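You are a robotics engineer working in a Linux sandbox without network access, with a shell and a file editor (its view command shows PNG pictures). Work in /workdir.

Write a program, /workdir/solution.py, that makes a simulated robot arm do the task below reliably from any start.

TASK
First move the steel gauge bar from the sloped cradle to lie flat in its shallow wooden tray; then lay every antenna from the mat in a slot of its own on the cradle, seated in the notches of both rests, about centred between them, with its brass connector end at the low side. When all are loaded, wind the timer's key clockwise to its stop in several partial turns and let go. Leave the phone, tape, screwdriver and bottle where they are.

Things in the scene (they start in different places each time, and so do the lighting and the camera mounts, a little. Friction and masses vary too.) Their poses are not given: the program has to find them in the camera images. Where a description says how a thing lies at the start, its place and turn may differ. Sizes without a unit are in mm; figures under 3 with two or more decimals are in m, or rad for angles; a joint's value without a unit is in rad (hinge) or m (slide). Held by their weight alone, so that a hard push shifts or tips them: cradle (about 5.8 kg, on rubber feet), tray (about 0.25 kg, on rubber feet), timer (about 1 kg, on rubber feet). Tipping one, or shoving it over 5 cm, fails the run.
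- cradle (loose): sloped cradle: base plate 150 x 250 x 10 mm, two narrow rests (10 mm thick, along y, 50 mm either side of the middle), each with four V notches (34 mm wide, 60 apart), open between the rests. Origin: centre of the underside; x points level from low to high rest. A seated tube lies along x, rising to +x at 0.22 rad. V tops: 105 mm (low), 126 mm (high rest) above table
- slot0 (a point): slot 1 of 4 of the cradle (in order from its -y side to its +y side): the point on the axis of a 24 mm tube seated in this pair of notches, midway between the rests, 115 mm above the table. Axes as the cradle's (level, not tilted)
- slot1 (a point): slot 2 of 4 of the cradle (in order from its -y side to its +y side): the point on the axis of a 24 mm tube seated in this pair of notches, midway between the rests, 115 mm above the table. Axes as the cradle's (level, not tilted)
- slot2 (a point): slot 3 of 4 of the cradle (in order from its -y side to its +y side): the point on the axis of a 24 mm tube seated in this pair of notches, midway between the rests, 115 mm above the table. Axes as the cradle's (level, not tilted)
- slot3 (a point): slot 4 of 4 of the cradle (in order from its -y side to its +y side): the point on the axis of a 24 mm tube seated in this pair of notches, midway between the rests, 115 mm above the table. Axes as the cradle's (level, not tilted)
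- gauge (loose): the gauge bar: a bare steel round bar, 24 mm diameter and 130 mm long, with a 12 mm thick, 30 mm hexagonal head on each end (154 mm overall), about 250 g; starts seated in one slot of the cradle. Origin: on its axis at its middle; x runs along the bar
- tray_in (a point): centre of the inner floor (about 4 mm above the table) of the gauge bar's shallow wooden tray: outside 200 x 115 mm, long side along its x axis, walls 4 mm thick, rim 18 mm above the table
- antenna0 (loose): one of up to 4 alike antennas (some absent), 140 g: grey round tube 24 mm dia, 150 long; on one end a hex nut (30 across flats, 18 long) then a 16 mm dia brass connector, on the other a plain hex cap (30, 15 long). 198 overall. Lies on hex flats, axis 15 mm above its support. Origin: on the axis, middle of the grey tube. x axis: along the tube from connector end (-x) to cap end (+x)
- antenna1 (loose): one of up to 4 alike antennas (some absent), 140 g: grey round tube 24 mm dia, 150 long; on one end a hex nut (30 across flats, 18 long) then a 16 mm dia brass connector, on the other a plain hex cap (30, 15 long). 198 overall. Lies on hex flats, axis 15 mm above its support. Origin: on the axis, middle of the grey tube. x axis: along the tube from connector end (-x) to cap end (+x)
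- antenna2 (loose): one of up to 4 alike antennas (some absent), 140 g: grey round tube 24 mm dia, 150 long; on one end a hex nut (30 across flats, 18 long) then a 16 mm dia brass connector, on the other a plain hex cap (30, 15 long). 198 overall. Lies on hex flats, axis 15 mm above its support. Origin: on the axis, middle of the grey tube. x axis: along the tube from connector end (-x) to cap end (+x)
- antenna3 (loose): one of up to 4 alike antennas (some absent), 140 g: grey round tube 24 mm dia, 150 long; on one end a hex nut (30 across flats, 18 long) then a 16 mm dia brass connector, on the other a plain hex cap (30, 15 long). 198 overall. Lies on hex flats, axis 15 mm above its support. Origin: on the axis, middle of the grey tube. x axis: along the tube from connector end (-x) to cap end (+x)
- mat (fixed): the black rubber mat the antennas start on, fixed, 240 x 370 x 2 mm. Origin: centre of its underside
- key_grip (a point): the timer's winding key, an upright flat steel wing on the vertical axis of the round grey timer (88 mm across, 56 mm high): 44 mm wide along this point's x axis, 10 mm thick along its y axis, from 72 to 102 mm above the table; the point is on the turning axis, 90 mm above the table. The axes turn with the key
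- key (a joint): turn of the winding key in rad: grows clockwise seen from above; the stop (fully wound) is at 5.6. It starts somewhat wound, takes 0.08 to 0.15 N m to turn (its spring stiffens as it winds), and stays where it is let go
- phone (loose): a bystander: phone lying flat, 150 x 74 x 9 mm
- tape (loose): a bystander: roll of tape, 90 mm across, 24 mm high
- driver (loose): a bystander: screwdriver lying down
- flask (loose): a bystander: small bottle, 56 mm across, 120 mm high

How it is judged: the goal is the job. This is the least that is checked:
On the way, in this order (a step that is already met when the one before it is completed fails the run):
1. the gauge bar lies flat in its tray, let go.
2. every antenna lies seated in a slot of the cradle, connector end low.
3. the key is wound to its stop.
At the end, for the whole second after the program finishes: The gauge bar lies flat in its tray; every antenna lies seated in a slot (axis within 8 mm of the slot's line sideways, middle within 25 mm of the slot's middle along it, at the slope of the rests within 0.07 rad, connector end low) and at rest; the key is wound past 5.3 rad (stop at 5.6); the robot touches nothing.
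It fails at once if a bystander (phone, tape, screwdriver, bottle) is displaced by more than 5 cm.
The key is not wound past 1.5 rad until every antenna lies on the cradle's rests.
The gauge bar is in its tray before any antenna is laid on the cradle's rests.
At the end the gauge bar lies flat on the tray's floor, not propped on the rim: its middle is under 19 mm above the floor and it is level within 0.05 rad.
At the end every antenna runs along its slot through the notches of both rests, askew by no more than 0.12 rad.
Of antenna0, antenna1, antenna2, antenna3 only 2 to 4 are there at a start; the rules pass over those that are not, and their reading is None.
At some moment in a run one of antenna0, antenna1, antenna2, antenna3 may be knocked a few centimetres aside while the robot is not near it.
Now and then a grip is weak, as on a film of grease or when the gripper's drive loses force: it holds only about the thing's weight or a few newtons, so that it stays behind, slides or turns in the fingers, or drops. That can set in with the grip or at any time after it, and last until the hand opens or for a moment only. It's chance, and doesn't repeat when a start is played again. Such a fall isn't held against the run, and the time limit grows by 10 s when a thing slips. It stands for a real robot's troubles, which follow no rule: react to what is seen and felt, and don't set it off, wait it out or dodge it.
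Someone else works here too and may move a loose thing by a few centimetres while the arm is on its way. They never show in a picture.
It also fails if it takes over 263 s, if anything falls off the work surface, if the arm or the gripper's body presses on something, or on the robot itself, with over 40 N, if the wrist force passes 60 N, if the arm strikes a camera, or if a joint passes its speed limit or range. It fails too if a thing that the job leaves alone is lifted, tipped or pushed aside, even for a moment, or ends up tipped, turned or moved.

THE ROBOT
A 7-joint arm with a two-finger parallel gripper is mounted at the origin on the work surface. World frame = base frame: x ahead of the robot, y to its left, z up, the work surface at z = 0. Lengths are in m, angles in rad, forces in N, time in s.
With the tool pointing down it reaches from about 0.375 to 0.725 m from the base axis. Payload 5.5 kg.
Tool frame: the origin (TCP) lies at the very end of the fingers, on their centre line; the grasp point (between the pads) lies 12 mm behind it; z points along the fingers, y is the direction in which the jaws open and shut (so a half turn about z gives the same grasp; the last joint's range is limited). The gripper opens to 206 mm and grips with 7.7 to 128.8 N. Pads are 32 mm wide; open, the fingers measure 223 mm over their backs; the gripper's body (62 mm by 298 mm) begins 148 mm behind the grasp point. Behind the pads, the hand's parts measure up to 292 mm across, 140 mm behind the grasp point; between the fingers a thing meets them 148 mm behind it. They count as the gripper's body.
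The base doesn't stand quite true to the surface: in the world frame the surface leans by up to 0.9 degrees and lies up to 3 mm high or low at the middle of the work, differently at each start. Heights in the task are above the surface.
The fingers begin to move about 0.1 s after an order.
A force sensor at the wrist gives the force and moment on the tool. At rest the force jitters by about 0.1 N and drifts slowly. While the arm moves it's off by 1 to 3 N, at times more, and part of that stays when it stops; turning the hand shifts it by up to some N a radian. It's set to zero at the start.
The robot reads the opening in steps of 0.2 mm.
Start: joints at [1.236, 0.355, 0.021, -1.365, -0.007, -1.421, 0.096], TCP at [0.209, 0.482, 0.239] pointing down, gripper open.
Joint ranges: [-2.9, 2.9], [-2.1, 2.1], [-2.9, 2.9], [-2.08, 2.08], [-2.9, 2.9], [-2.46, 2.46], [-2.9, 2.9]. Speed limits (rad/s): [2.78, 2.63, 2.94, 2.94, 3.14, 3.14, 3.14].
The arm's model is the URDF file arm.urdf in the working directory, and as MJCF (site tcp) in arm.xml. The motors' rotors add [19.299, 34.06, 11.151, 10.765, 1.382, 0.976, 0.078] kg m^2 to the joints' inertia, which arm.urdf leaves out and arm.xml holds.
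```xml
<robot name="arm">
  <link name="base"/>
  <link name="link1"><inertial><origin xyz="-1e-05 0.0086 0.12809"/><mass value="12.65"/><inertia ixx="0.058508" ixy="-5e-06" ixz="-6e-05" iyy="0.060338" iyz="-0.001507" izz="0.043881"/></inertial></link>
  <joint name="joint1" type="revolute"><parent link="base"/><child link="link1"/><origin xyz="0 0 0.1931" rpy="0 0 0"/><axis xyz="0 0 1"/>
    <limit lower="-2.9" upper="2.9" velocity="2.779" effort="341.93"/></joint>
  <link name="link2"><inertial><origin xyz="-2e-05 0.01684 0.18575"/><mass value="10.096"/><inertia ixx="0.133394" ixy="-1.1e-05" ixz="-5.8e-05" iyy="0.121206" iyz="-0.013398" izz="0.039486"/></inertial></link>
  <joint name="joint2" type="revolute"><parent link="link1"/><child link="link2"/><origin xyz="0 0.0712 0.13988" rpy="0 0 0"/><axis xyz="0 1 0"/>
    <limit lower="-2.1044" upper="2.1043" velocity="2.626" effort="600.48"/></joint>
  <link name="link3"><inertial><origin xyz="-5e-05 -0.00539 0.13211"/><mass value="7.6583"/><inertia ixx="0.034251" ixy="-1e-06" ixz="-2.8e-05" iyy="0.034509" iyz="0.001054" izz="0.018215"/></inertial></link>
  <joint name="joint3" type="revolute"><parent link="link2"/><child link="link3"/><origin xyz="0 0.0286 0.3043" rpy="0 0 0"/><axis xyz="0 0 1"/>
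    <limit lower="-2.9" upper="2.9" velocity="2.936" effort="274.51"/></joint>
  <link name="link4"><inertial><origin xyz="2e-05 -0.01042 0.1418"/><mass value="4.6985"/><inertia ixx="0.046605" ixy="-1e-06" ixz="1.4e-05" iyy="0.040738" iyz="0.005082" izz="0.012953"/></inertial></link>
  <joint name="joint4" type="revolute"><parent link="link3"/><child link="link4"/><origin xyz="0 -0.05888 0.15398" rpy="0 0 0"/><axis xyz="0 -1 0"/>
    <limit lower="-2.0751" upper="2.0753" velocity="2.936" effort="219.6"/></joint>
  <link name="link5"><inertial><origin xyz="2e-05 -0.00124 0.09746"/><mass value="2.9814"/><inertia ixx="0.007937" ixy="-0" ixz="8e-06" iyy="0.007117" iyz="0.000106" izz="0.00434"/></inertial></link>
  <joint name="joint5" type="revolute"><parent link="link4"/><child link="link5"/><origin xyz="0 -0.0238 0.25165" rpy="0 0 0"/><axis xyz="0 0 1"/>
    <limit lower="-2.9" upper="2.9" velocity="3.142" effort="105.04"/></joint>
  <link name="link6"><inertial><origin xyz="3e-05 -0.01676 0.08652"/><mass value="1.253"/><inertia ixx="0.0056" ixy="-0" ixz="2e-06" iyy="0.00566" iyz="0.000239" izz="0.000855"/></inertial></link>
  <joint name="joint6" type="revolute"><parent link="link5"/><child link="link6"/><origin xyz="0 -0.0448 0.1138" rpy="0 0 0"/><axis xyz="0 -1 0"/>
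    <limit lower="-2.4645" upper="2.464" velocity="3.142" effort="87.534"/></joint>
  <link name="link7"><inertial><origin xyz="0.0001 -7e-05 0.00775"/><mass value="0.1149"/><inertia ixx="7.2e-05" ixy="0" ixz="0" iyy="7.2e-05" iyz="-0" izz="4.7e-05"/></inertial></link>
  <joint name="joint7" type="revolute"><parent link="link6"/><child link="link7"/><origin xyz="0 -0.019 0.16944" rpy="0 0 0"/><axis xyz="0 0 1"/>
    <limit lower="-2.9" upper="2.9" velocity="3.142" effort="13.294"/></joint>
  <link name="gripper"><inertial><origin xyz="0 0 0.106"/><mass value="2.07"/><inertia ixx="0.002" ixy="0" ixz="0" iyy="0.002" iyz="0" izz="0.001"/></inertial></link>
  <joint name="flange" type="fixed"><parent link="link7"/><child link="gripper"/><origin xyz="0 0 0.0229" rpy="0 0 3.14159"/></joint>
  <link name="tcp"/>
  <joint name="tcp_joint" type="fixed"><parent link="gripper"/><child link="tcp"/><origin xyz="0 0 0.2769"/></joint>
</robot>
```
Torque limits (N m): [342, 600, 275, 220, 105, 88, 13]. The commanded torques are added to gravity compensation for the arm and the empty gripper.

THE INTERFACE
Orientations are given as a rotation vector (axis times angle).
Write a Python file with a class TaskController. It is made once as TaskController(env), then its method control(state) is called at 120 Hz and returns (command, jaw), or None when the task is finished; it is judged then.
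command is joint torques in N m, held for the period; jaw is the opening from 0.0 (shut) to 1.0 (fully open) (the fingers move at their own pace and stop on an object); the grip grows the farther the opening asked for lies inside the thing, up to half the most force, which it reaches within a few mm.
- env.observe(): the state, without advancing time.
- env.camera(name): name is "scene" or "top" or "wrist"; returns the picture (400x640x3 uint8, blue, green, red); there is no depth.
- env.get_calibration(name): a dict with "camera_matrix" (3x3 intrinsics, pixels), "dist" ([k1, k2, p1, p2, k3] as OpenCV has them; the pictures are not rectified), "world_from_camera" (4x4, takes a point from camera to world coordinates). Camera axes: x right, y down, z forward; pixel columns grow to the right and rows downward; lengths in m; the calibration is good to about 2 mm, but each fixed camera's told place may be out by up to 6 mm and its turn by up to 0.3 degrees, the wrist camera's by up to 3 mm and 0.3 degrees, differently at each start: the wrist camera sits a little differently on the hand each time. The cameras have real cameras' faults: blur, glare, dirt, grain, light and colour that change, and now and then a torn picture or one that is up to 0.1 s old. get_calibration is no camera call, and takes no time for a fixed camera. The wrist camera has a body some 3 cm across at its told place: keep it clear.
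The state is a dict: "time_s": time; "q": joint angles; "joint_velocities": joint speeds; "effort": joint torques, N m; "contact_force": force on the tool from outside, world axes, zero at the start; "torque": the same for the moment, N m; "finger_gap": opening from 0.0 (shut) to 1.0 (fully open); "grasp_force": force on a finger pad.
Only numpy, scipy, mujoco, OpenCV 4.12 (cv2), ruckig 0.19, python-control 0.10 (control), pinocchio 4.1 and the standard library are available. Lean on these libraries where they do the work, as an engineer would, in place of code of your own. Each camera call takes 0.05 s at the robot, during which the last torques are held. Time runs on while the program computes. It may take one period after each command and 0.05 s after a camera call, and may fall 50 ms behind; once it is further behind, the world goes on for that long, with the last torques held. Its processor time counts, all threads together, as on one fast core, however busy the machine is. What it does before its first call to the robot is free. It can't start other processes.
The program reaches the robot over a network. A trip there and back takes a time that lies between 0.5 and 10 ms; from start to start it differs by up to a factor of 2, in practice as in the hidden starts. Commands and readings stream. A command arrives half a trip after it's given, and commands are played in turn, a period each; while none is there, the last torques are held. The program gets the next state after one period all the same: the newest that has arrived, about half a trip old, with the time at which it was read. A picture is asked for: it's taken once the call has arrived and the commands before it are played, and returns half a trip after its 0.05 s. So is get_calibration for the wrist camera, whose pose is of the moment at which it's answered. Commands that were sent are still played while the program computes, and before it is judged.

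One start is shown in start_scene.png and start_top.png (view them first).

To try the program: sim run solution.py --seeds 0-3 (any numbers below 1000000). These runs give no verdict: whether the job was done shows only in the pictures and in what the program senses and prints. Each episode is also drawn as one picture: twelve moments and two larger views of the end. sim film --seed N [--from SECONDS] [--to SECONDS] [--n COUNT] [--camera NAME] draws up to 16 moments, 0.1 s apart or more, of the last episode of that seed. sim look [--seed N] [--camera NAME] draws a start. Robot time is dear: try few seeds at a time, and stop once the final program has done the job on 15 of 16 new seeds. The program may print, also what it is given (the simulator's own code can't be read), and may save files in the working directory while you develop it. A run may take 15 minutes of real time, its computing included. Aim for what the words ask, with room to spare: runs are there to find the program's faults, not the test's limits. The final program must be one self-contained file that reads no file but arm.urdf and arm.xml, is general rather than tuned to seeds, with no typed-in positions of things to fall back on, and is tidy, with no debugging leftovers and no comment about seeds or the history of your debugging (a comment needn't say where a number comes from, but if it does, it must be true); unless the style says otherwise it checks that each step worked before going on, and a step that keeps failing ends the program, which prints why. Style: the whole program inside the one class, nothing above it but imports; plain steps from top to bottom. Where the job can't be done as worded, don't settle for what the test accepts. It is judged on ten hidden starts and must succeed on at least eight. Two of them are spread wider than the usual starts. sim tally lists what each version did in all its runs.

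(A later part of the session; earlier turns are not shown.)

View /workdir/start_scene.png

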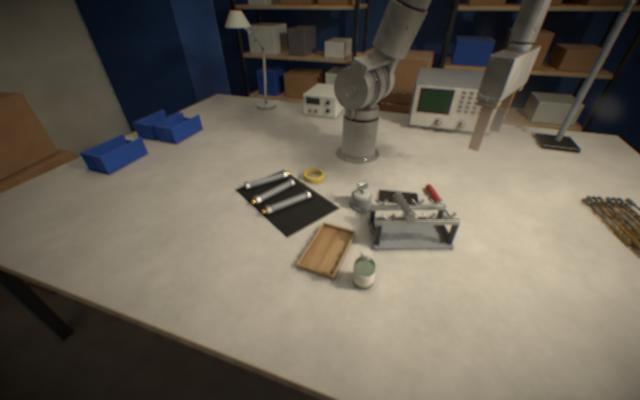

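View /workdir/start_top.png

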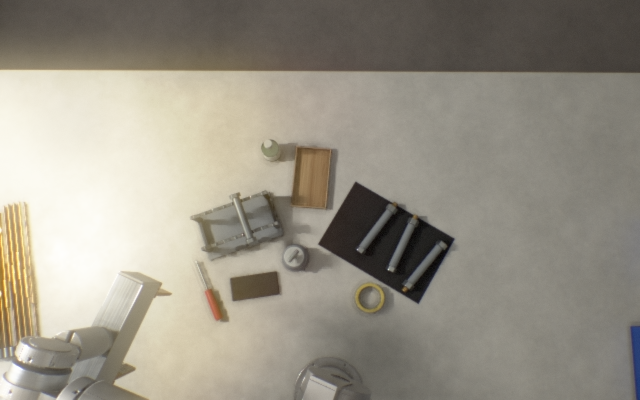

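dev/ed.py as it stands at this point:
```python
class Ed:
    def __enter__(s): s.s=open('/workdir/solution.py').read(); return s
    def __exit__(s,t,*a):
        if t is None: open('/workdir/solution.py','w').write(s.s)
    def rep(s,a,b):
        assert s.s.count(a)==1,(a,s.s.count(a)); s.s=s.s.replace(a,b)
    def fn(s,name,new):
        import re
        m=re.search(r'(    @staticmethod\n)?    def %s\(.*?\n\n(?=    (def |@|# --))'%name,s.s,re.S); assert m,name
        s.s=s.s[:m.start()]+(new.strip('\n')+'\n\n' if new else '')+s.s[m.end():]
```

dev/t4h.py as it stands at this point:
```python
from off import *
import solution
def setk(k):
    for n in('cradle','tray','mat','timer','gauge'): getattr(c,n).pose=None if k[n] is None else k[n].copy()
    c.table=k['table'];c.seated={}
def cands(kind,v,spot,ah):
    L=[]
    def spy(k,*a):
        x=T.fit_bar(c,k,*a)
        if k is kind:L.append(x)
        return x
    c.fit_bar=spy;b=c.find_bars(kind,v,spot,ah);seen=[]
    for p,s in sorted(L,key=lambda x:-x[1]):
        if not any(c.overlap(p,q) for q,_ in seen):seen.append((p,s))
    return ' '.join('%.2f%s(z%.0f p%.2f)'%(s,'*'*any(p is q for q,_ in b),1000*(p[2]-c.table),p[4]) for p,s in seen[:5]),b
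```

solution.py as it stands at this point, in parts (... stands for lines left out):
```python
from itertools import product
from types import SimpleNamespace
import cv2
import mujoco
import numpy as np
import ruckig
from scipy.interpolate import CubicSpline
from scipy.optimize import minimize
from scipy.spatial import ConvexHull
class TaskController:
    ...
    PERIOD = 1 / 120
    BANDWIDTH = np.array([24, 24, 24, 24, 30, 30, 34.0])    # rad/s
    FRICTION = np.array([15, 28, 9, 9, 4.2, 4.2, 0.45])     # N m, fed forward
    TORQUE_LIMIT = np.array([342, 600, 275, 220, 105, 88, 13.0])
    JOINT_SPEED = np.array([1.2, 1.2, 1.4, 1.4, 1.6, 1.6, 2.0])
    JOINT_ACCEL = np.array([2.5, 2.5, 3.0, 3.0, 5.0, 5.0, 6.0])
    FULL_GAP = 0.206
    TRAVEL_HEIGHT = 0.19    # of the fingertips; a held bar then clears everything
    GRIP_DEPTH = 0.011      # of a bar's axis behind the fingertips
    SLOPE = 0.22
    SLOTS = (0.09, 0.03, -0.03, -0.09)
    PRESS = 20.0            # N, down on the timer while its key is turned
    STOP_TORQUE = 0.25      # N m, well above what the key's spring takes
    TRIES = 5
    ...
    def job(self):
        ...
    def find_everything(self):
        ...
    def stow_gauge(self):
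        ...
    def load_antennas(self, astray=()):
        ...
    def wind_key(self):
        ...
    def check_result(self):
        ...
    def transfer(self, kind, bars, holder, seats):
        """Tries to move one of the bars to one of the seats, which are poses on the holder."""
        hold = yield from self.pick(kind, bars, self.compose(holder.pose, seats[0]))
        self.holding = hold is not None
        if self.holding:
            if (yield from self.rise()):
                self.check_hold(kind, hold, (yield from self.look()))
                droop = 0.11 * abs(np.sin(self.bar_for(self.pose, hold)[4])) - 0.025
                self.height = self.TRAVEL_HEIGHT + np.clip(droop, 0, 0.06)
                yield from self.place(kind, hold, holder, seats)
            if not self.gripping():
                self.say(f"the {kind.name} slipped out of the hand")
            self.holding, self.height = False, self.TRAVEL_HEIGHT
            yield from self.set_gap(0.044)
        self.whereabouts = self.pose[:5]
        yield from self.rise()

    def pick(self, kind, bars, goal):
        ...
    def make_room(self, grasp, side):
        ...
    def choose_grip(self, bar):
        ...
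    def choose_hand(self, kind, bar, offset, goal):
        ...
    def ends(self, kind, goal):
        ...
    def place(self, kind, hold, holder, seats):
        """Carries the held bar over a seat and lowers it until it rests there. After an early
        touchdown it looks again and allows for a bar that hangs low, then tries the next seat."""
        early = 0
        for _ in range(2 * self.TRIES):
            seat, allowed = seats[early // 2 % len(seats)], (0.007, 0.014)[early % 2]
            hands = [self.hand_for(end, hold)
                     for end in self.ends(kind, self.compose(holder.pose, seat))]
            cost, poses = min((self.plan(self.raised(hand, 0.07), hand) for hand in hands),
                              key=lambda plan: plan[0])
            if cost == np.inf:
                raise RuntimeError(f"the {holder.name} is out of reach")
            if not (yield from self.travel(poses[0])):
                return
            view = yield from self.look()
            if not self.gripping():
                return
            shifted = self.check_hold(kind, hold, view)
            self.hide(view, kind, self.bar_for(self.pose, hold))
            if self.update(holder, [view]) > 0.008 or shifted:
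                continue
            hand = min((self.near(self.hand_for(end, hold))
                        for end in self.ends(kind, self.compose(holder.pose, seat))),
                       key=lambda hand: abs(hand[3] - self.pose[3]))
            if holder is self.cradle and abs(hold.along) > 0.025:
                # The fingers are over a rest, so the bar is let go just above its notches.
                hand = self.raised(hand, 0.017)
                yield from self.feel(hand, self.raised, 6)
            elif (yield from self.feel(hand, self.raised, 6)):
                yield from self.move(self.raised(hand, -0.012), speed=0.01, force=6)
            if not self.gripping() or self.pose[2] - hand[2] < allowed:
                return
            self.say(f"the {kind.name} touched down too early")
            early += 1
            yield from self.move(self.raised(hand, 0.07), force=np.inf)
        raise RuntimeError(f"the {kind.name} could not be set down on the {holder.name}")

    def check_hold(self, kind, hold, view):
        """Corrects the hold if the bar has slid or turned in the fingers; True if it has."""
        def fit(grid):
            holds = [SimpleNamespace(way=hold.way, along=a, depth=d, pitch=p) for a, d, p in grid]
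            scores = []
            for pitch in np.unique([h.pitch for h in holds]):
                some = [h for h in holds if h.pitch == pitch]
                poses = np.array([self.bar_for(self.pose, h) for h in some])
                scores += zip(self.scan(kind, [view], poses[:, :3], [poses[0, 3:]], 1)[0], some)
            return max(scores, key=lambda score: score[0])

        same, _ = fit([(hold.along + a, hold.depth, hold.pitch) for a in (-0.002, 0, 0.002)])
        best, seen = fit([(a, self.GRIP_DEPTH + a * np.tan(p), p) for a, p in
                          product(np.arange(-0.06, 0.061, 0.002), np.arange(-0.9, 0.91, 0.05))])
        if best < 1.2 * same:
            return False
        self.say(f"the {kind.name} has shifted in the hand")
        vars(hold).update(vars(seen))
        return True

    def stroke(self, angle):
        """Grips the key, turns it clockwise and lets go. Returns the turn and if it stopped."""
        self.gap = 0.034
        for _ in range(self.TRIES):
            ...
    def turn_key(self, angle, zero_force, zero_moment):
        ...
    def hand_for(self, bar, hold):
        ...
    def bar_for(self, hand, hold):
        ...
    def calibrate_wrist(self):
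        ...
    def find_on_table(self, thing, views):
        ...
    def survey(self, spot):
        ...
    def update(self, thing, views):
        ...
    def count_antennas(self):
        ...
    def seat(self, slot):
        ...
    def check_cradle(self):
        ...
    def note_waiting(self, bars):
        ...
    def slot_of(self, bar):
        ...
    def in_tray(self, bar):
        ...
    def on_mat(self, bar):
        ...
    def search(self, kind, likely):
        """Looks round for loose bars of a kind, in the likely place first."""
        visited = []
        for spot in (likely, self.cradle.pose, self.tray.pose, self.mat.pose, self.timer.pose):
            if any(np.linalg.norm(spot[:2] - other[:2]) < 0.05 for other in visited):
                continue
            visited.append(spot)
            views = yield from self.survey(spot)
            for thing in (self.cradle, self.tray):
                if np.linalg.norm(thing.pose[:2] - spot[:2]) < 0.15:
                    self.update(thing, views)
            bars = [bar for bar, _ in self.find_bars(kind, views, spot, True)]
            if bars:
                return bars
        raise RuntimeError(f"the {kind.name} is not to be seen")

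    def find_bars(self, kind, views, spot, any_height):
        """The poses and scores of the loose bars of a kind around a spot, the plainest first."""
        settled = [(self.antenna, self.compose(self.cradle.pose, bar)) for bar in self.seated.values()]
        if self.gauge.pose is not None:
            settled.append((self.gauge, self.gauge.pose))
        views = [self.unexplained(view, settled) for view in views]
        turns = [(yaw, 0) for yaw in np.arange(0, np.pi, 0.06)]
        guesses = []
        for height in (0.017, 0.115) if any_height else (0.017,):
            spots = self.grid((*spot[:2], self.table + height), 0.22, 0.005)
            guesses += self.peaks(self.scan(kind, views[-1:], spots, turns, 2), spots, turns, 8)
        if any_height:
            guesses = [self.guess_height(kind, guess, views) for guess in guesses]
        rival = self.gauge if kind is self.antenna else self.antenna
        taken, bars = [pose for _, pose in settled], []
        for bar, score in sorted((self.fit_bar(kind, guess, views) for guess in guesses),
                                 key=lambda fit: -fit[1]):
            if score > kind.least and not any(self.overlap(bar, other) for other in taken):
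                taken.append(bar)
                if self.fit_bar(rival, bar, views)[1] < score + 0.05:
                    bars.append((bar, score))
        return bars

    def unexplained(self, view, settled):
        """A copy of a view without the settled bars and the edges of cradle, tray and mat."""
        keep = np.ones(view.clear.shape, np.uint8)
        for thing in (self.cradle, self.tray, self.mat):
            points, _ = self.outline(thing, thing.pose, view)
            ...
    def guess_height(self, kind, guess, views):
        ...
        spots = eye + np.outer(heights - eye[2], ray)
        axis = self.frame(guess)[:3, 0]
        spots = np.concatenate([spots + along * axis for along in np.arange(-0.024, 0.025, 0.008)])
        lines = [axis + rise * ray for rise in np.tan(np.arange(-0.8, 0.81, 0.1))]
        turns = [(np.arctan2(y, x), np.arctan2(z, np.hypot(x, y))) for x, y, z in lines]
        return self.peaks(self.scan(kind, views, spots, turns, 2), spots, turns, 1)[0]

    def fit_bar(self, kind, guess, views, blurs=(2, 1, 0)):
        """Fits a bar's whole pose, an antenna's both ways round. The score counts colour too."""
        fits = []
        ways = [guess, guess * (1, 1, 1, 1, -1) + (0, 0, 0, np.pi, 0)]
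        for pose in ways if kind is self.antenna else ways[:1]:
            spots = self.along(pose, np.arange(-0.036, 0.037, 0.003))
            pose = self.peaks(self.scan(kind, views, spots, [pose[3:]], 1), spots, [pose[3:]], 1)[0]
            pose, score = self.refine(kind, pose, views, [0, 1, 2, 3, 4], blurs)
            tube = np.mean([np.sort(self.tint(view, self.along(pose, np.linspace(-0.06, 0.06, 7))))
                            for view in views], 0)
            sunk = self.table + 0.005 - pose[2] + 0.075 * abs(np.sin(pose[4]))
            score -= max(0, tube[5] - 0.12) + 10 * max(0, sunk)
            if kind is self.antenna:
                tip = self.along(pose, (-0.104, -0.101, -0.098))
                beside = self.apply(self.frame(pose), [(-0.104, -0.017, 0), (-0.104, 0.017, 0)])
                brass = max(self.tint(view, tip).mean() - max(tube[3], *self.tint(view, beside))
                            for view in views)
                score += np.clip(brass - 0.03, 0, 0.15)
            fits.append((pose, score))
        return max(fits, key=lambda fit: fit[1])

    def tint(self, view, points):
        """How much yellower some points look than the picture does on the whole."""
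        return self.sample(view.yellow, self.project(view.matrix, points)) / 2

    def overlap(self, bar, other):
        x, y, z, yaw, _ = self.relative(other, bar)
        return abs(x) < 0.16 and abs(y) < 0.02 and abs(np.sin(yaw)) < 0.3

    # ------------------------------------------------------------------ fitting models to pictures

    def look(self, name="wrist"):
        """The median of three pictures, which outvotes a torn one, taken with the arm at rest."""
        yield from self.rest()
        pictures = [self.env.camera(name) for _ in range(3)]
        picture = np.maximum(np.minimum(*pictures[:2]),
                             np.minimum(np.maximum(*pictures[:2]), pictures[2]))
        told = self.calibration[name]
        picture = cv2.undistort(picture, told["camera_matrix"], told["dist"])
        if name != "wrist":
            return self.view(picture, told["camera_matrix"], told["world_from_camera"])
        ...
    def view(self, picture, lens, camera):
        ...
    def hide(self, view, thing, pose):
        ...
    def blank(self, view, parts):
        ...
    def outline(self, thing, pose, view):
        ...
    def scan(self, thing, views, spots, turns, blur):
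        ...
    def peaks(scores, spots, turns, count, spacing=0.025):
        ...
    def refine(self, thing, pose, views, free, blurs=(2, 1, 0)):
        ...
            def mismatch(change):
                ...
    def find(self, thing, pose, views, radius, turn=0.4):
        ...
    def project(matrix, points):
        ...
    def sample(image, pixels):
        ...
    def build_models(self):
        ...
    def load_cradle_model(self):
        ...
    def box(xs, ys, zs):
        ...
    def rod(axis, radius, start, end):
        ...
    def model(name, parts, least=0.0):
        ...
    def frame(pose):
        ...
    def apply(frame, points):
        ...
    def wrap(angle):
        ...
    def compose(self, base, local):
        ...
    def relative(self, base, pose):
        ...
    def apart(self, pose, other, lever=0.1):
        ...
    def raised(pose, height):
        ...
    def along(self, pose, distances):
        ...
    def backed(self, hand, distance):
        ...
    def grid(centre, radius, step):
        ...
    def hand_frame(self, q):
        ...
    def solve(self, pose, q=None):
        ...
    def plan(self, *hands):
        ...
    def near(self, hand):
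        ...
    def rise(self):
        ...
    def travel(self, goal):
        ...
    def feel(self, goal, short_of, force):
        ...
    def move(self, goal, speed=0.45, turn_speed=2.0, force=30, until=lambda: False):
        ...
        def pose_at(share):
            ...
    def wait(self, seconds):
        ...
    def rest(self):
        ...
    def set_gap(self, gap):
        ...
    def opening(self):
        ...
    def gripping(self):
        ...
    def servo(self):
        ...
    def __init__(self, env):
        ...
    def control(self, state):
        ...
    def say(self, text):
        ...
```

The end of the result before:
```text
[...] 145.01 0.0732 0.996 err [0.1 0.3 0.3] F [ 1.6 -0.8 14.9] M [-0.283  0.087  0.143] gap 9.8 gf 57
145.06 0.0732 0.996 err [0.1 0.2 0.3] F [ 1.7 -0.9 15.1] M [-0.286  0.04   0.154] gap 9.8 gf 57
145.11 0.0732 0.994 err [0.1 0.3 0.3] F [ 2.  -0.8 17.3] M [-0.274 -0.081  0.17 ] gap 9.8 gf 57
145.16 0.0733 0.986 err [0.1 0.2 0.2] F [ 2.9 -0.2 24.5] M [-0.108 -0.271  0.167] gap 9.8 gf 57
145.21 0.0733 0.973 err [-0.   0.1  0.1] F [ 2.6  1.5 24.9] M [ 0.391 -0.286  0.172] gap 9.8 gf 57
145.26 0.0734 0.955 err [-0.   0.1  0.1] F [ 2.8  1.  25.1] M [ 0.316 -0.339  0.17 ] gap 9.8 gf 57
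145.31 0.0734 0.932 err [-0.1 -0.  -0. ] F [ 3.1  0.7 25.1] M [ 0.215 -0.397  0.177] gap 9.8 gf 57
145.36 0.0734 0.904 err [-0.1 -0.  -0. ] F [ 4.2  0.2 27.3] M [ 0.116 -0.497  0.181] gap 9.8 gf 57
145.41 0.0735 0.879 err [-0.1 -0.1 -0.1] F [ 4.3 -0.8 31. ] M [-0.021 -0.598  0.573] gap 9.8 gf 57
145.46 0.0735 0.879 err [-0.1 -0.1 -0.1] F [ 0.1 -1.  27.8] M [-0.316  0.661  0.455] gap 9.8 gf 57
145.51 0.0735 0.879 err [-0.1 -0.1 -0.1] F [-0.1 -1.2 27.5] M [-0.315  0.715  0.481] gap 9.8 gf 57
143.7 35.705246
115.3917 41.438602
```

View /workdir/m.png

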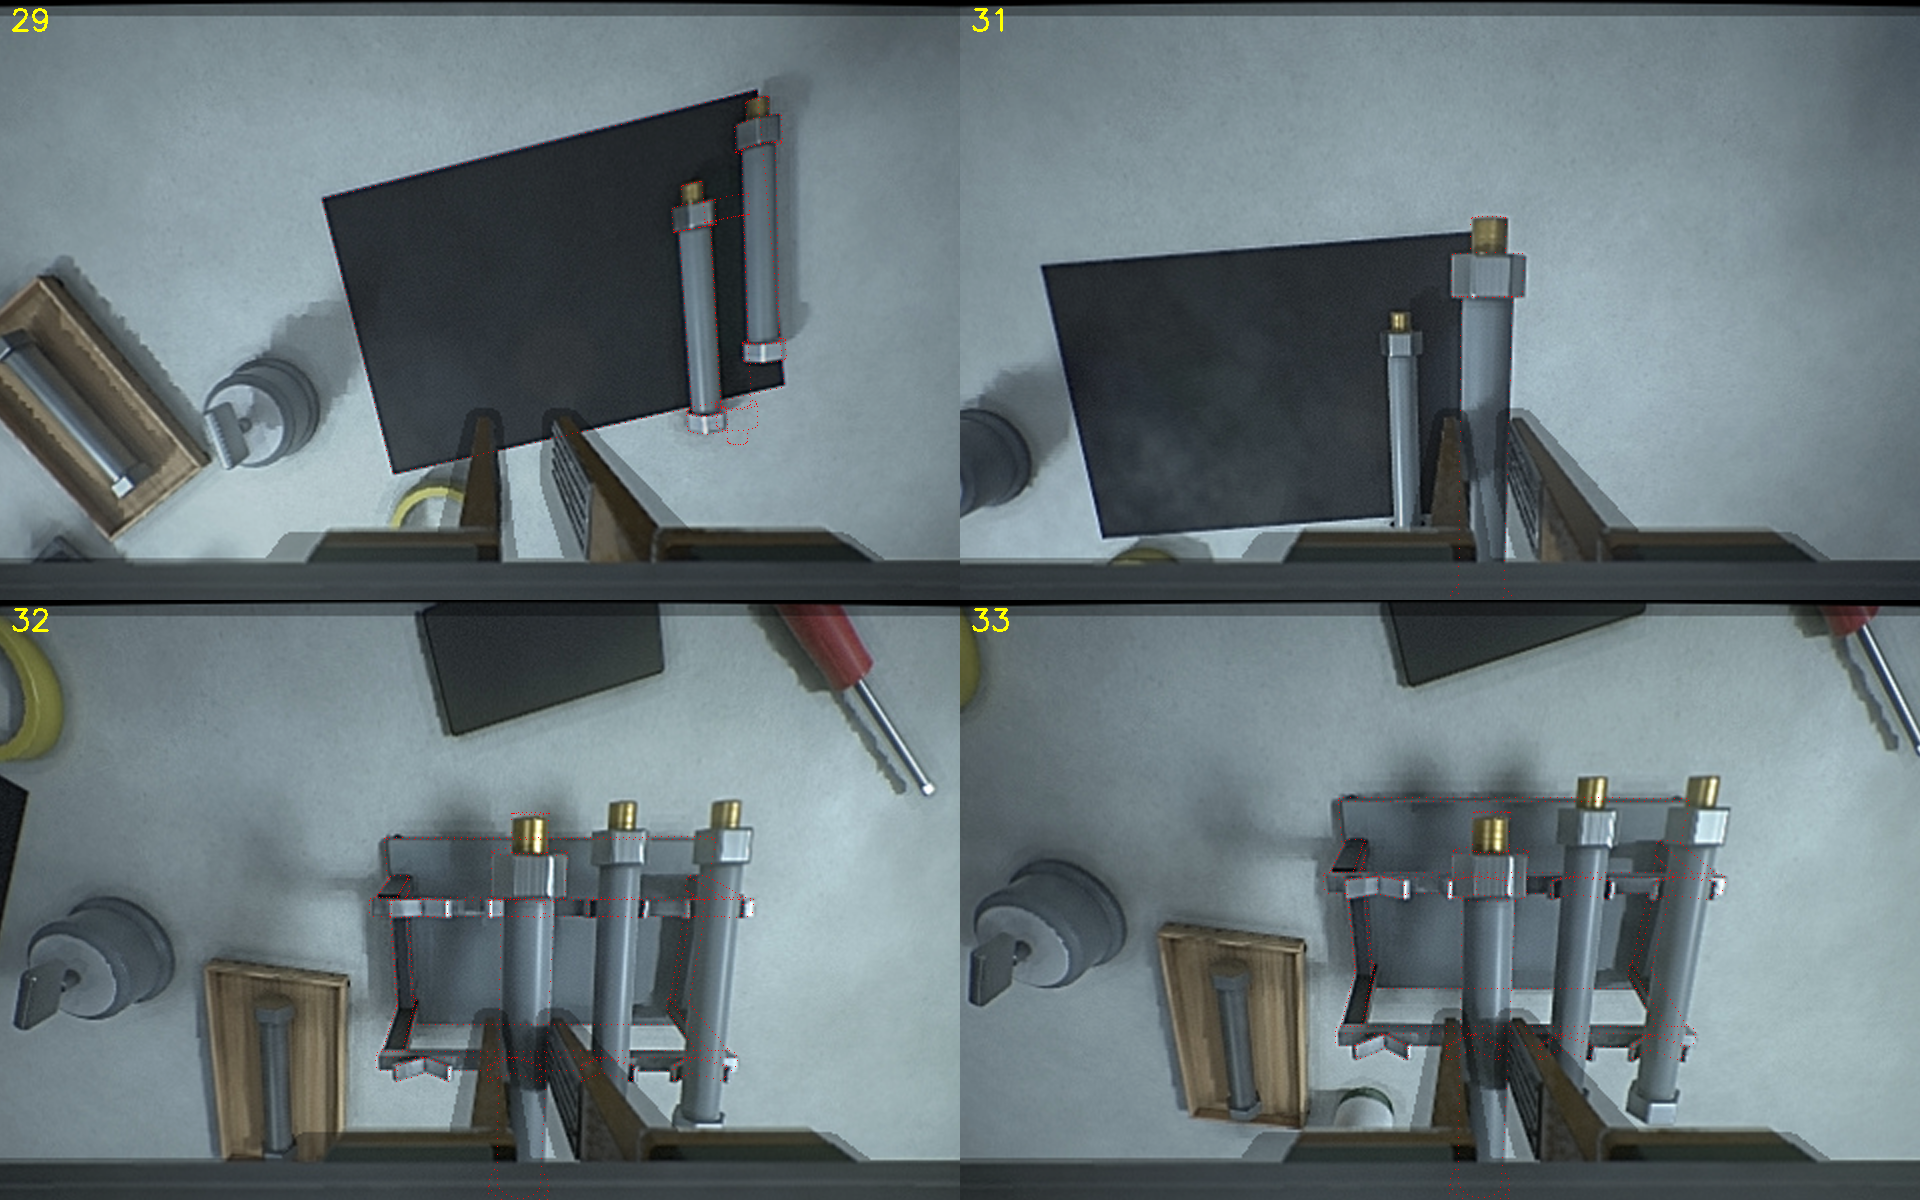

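```bash
cd /workdir/dev; python - <<'E'
from ed import Ed
with Ed() as e:
    e.fn('check_hold','''
    def check_hold(self, kind, hold, view):
        """Corrects the hold if the bar has clearly slid or turned in the fingers; True if it has."""
        fits = []
        for pitch in np.arange(-0.9, 0.91, 0.05):
            holds = [SimpleNamespace(way=hold.way, along=along, pitch=pitch,
                                     depth=self.GRIP_DEPTH + along * np.tan(pitch))
                     for along in np.arange(-0.06, 0.061, 0.002)]
            bars = np.array([self.bar_for(self.pose, other) for other in holds])
            fits += zip(self.scan(kind, [view], bars[:, :3], [bars[0, 3:]], 1)[0], holds)
        same = max(score for score, other in fits
                   if abs(other.along - hold.along) < 0.005 and abs(other.pitch - hold.pitch) < 0.16)
        best, seen = max(fits, key=lambda fit: fit[0])
        if best < 1.25 * same:
            return False
        self.say(f"the {kind.name} has shifted in the hand")
        vars(hold).update(vars(seen))
        return True
''')
    i=e.s.index("        rival = self.gauge");j=e.s.index("        return bars\n",i)
    e.s=e.s[:i]+'''        rival = self.gauge if kind is self.antenna else self.antenna
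        taken, bars = [pose for _, pose in settled], []
        for bar, score in sorted((self.fit_bar(kind, guess, views) for guess in guesses),
                                 key=lambda fit: -fit[1]):
            if score < kind.least or any(self.overlap(bar, other) for other in taken):
                continue
            score = self.rate_bar(kind, bar, views)
            if score > kind.least:
                other, other_score = self.fit_bar(rival, bar, views)
                if other_score < score + 0.05:
                    bars.append((bar, score))
                taken.append(bar)
                for view in views:
                    self.hide(view, *((kind, bar) if other_score < score else (rival, other)))
'''+e.s[j:]
    e.fn('fit_bar','''
    def fit_bar(self, kind, guess, views, blurs=(2, 1, 0)):
        """Fits a bar's whole pose, an antenna's both ways round. Returns the pose and its score."""
        fits = []
        ways = [guess, guess * (1, 1, 1, 1, -1) + (0, 0, 0, np.pi, 0)]
        for pose in ways if kind is self.antenna else ways[:1]:
            spots = self.along(pose, np.arange(-0.036, 0.037, 0.003))
            pose = self.peaks(self.scan(kind, views, spots, [pose[3:]], 1), spots, [pose[3:]], 1)[0]
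            pose, _ = self.refine(kind, pose, views, [0, 1, 2, 3, 4], blurs)
            fits.append((pose, self.rate_bar(kind, pose, views)))
        return max(fits, key=lambda fit: fit[1])

    def rate_bar(self, kind, pose, views):
        """A bar's edges count only in part where one side or both ends lack them. It must be
        grey and above the table; an antenna gains by a brass tip."""
        found, shown = np.zeros((2, 3))
        for view in views:
            points, directions = self.outline(kind, pose, view)
            pixels = self.project(view.matrix @ self.frame(pose), points)
            part = np.where(abs(points[:, 0]) > 0.064, 2, points[:, 1] > 0)
            found += np.bincount(part, (self.sample(view.edges[0], pixels) * directions).sum(1), 3)
            shown += np.bincount(part, np.hypot(*directions.T)
                                 * np.maximum(self.sample(view.clear, pixels), 0.5), 3)
        score = (found.sum() / shown.sum() + (found / shown).min()) / 2
        tube = np.mean([np.sort(self.tint(view, self.along(pose, np.linspace(-0.06, 0.06, 7))))
                        for view in views], 0)
        sunk = self.table + 0.003 - pose[2] + 0.075 * abs(np.sin(pose[4]))
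        score -= max(0, tube[5] - 0.12) + 10 * max(0, sunk)
        if kind is self.antenna:
            tip = self.along(pose, (-0.104, -0.101, -0.098))
            beside = self.apply(self.frame(pose), [(-0.104, -0.017, 0), (-0.104, 0.017, 0)])
            brass = np.mean([self.tint(view, tip).mean() - max(tube[3], *self.tint(view, beside))
                             for view in views])
            score += np.clip(brass, 0, 0.15)
        return score
''')
    e.rep("return self.sample(view.yellow, self.project(view.matrix, points)) / 2","pixels = self.project(view.matrix, points)\n        return self.sample(view.yellow, pixels) * self.sample(view.clear, pixels) / 2")
E
cd ..; for f in data/run_*.pkl; do cp $f data/old/b_$(basename $f); done; cat > dev/t6.py <<'E'
from t4h import *
import re
for f in sorted(glob.glob(sys.argv[1])):
    log,r,ev=load(f);done=set();print(f)
    for l in ev:
        m=re.search(r'\[(\d+), (\d+)\]$',l)
        if not m or 'table' in l: continue
        ids=tuple(map(int,m.groups()))
        if ids in done: continue
        done.add(ids);k=r[min(ids[1]+1,len(r)-1)]['know'];setk(k);c.seated=r[ids[1]]['know']['seated'];c.seated={y:b for y,b in c.seated.items() if abs(b[0])<.05};c.load_cradle_model();v=[mk(r[i]) for i in ids]
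        c.gauge.pose=r[ids[1]]['know']['gauge'];c.tray.pose[2]=c.table
        spot=(v[0].camera[:3,3]+v[1].camera[:3,3])/2
        near=min(('cradle','tray','mat','timer'),key=lambda n:np.linalg.norm(k[n][:2]-spot[:2]))
        kind=c.gauge if c.gauge.pose is None else c.antenna
        print('  ',ids,near,kind.name[:3],len(c.seated),cands(kind,v,spot,True)[0])
E
(python dev/t6.py 'data/old/run_4d*' >o1 & python dev/t6.py 'data/old/run_2d*' >o2 & python dev/t6.py 'data/old/b_run_44*' >o3 & python dev/t6.py 'data/old/run_07*' >o4; wait; cat o1 o2 o3 o4; rm o?)
cat > dev/t7.py <<'E'
from t4h import *
for f in glob.glob('data/old/*'):
    log,r,ev=load(f)
    for x in r:
        for n,p in x['fits']:
            if n=='timer' and len(x['fits'])==1 and x['pose'][2]<.15:
                v=mk(x);y=np.arange(-np.pi/2,np.pi/2,.04);s=c.scan(c.key,[v],p[None,:3],[(p[3]+a,0) for a in y],0)[:,0];b=y[s.argmax()]
                print('%.2f %.2f/%.2f'%(b,s.max(),s[abs(y-b)>.3].max()),end=' | ')
    print()
E
python dev/t7.py
```

```text
data/old/run_4d77c161.pkl
   (4, 5) cradle gau 0 0.14(z93 p0.27) 0.10(z40 p-0.51) 0.08(z70 p-0.80) 0.07(z115 p0.31) 0.06(z102 p0.59)
   (8, 9) tray gau 0 0.31*(z18 p-0.01) 0.22(z14 p0.04) 0.12(z114 p0.26) 0.07(z33 p-0.27) 0.07(z40 p0.44)
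   (10, 11) mat ant 0 0.52*(z9 p0.01) 0.51*(z13 p-0.00) 0.49*(z11 p-0.01) 0.14(z22 p-0.07) 0.12(z149 p0.88)
   (15, 16) cradle ant 0 0.36*(z115 p0.22) 0.09(z39 p0.03) 0.09(z64 p-0.96) 0.04(z100 p0.59) 0.01(z81 p0.04)
   (17, 18) mat ant 1 0.53*(z10 p0.01) 0.51*(z14 p-0.00) 0.16(z12 p0.01) 0.16(z9 p-0.02) 0.13(z22 p-0.08)
   (22, 23) cradle ant 1 0.30*(z111 p0.25) 0.07(z62 p0.40) 0.05(z113 p0.69) 0.01(z29 p0.39) -0.04(z9 p-0.17)
   (24, 25) cradle ant 1 0.27(z112 p0.24) 0.06(z111 p0.78) 0.05(z98 p-0.18) 0.04(z12 p-0.01) 0.03(z19 p0.29)
   (26, 27) tray ant 1 0.13(z79 p-0.03) 0.07(z90 p-0.43) 0.05(z1 p0.04) 0.03(z-3 p0.01) 0.02(z34 p0.25)
   (28, 29) mat ant 1 0.53*(z10 p-0.00) 0.15(z107 p0.36) 0.14(z22 p-0.08) 0.04(z-2 p0.02) 0.03(z39 p0.52)
   (36, 37) cradle ant 1 0.17(z132 p0.14) 0.14(z147 p0.11) 0.03(z14 p-0.01)
   (38, 39) cradle ant 1 0.19(z117 p0.31) 0.05(z104 p-0.20) 0.05(z36 p0.48)
   (40, 41) tray ant 1 0.13(z79 p-0.04) 0.08(z11 p0.05) 0.08(z21 p0.21) 0.07(z112 p0.62) 0.06(z1 p0.03)
data/old/run_2d990c87.pkl
   (4, 5) cradle gau 0 0.24*(z115 p0.20) 0.08(z93 p0.03) 0.04(z2 p-0.03) 0.04(z96 p-0.11) 0.00(z53 p-0.96)
   (8, 9) tray gau 0 0.28*(z26 p-0.08) 0.24(z17 p0.00) 0.21(z18 p0.00) 0.15(z49 p0.33) 0.12(z79 p0.84)
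   (13, 14) tray gau 0 0.32*(z19 p0.04) 0.24(z17 p0.02) 0.24(z16 p-0.03) 0.13(z65 p0.23) 0.13(z71 p0.49)
   (15, 16) mat ant 0 0.55*(z18 p-0.00) 0.52*(z18 p0.00) 0.51*(z18 p-0.02) 0.51*(z18 p0.01) 0.18(z21 p0.01)
   (19, 20) cradle ant 0 0.38*(z108 p0.20) 0.03(z13 p-0.08) 0.02(z43 p0.69) -0.01(z25 p0.24) -0.02(z60 p-1.02)
   (21, 22) cradle ant 0 0.34*(z110 p0.22) 0.03(z43 p-0.47) -0.04(z21 p0.10) -0.12(z34 p-0.73)
   (26, 27) cradle ant 0 0.42*(z113 p0.20) 0.07(z59 p-0.79) 0.03(z7 p-0.01) 0.02(z44 p0.42) -0.09(z33 p-0.68)
   (28, 29) mat ant 1 0.51*(z19 p-0.03) 0.50*(z18 p0.01) 0.50*(z19 p-0.01) 0.19(z21 p0.02) 0.13(z16 p-0.00)
   (33, 34) cradle ant 1 0.41*(z114 p0.21) 0.02(z8 p-0.02) -0.01(z62 p0.72) -0.05(z3 p0.12) -0.10(z45 p-0.41)
   (35, 36) mat ant 2 0.51*(z20 p-0.02) 0.51*(z18 p-0.01) 0.14(z16 p0.02) 0.13(z24 p0.06) 0.11(z14 p0.02)
   (38, 39) mat ant 2 0.50*(z19 p-0.02) 0.47*(z18 p0.01) 0.17(z19 p-0.03) 0.11(z20 p0.23) 0.11(z12 p-0.00)
   (43, 44) cradle ant 2 0.28(z114 p0.19) 0.10(z129 p1.02) 0.03(z36 p0.26) 0.02(z23 p-0.32) 0.02(z13 p-0.01)
   (45, 46) mat ant 3 0.51*(z20 p-0.02) 0.15(z84 p-0.01) 0.11(z14 p0.02) 0.11(z2 p0.02) 0.09(z132 p0.62)
   (50, 51) cradle ant 3 0.23(z114 p0.19) 0.19(z106 p-0.44) 0.14(z82 p-0.74) 0.07(z19 p-0.09) 0.07(z103 p0.25)
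   (54, 55) timer ant 4 0.11(z21 p0.06) 0.08(z24 p0.27) 0.08(z53 p-0.53) 0.07(z18 p0.21) 0.06(z84 p0.59)
   (60, 61) tray gau 4 0.35*(z19 p-0.04) 0.14(z134 p-0.08) 0.12(z78 p0.01) 0.11(z75 p0.62) 0.10(z110 p-1.39)
   (62, 63) cradle ant 4 0.06(z71 p0.08) 0.04(z98 p-0.19) 0.03(z27 p-0.48) 0.02(z42 p0.21) 0.02(z133 p0.75)
data/old/b_run_44094f07.pkl
   (4, 5) cradle gau 0 0.27*(z114 p0.22) 0.13(z24 p0.11) 0.10(z14 p-0.04) 0.07(z70 p0.90) 0.06(z33 p0.38)
   (9, 10) tray gau 0 0.32*(z19 p0.03) 0.25(z12 p0.00) 0.07(z46 p0.14) 0.07(z78 p0.05) 0.06(z83 p-1.06)
   (11, 12) mat ant 0 0.53*(z8 p0.02) 0.52*(z12 p0.01) 0.51*(z10 p-0.00) 0.47*(z7 p-0.02) 0.15(z14 p0.02)
   (16, 17) cradle ant 0 0.42*(z114 p0.21) 0.12(z36 p0.35) 0.07(z25 p0.16) 0.04(z17 p-0.22) -0.15(z38 p-0.86)
   (18, 19) mat ant 1 0.52*(z7 p-0.01) 0.52*(z12 p0.02) 0.47*(z7 p-0.01) 0.10(z15 p0.07)
   (23, 24) cradle ant 1 0.46*(z115 p0.23) 0.07(z26 p-0.35) 0.06(z11 p-0.07) -0.11(z-1 p0.15) -0.27(z23 p-0.81)
   (25, 26) mat ant 2 0.53*(z7 p-0.00) 0.48*(z7 p-0.01) 0.10(z14 p0.05)
   (28, 29) mat ant 2 0.49*(z7 p0.01) 0.47*(z7 p-0.02) 0.17(z14 p-0.02) 0.05(z61 p0.31)
   (35, 36) cradle ant 2 0.32*(z114 p0.22) 0.08(z16 p0.01) 0.08(z117 p0.62) 0.05(z81 p-0.37) -0.21(z19 p0.44)
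   (37, 38) mat ant 3 0.48*(z7 p-0.00) 0.20(z73 p-0.01) 0.15(z13 p0.01) 0.07(z41 p0.12) -0.08(z47 p0.79)
   (42, 43) cradle ant 3 0.24(z113 p0.21) 0.09(z28 p0.39) 0.07(z137 p0.75) 0.07(z15 p-0.00) 0.01(z41 p0.47)
   (44, 45) mat ant 4 0.08(z93 p0.92) 0.05(z38 p0.40) 0.04(z116 p0.62) 0.03(z126 p0.82) 0.03(z152 p0.01)
   (46, 47) timer ant 4 0.10(z68 p0.73) 0.08(z68 p-0.90) 0.08(z64 p-0.71) 0.07(z45 p0.36) 0.07(z21 p0.07)
   (52, 53) tray gau 4 0.34*(z18 p-0.01) 0.08(z111 p0.22) 0.08(z33 p-0.27) 0.07(z149 p-0.00) 0.04(z75 p0.15)
   (54, 55) cradle ant 4 0.07(z13 p-0.02) 0.06(z68 p0.93) 0.06(z83 p0.15) 0.06(z98 p0.08) 0.06(z113 p-0.02)
data/old/run_07f47f71.pkl
   (4, 5) cradle gau 0 0.29*(z116 p0.21) 0.14(z21 p0.10) 0.11(z95 p0.03) 0.07(z133 p0.40) 0.04(z10 p-0.00)
   (7, 8) cradle gau 0 0.26*(z115 p0.23) 0.17(z23 p0.12) 0.10(z83 p0.01) 0.07(z107 p0.07) 0.02(z2 p-0.00)
   (12, 13) tray gau 0 0.31*(z22 p-0.02) 0.17(z10 p-0.09) 0.11(z18 p0.13) 0.09(z80 p0.05) 0.07(z63 p0.52)
   (14, 15) mat ant 0 0.48*(z16 p0.02) 0.46*(z16 p-0.04) 0.40*(z16 p0.01) 0.14(z15 p0.16) 0.12(z97 p0.99)
   (18, 19) cradle ant 0 0.33*(z115 p0.24) 0.09(z4 p0.01) -0.06(z8 p-0.14) -0.15(z6 p-0.33)
   (20, 21) mat ant 1 0.49*(z16 p0.03) 0.46*(z16 p-0.05) 0.13(z15 p0.00) 0.10(z17 p0.15) 0.09(z2 p-0.02)
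   (24, 25) cradle ant 1 0.44*(z115 p0.24) 0.08(z103 p0.92) 0.08(z12 p0.08) 0.06(z32 p0.42) 0.05(z133 p-0.25)
   (26, 27) mat ant 2 0.47*(z16 p-0.04) 0.12(z15 p0.08) 0.12(z114 p0.05) 0.09(z2 p0.01) 0.05(z14 p0.18)
   (30, 31) cradle ant 2 0.32*(z115 p0.23) 0.08(z94 p-0.00) 0.08(z120 p-0.16) 0.06(z15 p-0.22) -0.16(z19 p-0.42)
   (34, 35) timer ant 3 0.13(z79 p0.08) 0.09(z91 p0.25) 0.08(z4 p-0.00) 0.08(z29 p-0.08) 0.08(z3 p0.02)
-0.01 0.30/0.12 | 0.07 0.25/0.10 | -0.09 0.23/0.16 | -0.01 0.25/0.12 | 
-0.01 0.39/0.16 | -0.01 0.37/0.13 | -0.01 0.30/0.14 | -0.01 0.36/0.08 | 
-0.01 0.23/0.10 | 0.07 0.27/0.12 | 0.03 0.31/0.13 | 0.07 0.27/0.12 | 
-0.01 0.39/0.16 | -0.01 0.37/0.13 | -0.01 0.30/0.14 | -0.01 0.36/0.08 | 



0.03 0.23/0.15 | -0.01 0.26/0.12 | 0.03 0.30/0.11 | 0.07 0.23/0.11 | 
0.07 0.29/0.12 | -0.05 0.28/0.12 | -0.09 0.23/0.17 | 0.11 0.21/0.15 | 
-0.01 0.37/0.11 | 0.03 0.35/0.11 | 0.03 0.33/0.12 | 0.07 0.23/0.12 | -0.01 0.34/0.13 | 0.03 0.26/0.09 | 0.03 0.33/0.15 | 0.03 0.37/0.15 | 0.07 0.21/0.10 | 
/workdir/solution.py:559: RuntimeWarning: invalid value encountered in divide
  score = (found.sum() / shown.sum() + (found / shown).min()) / 2
```

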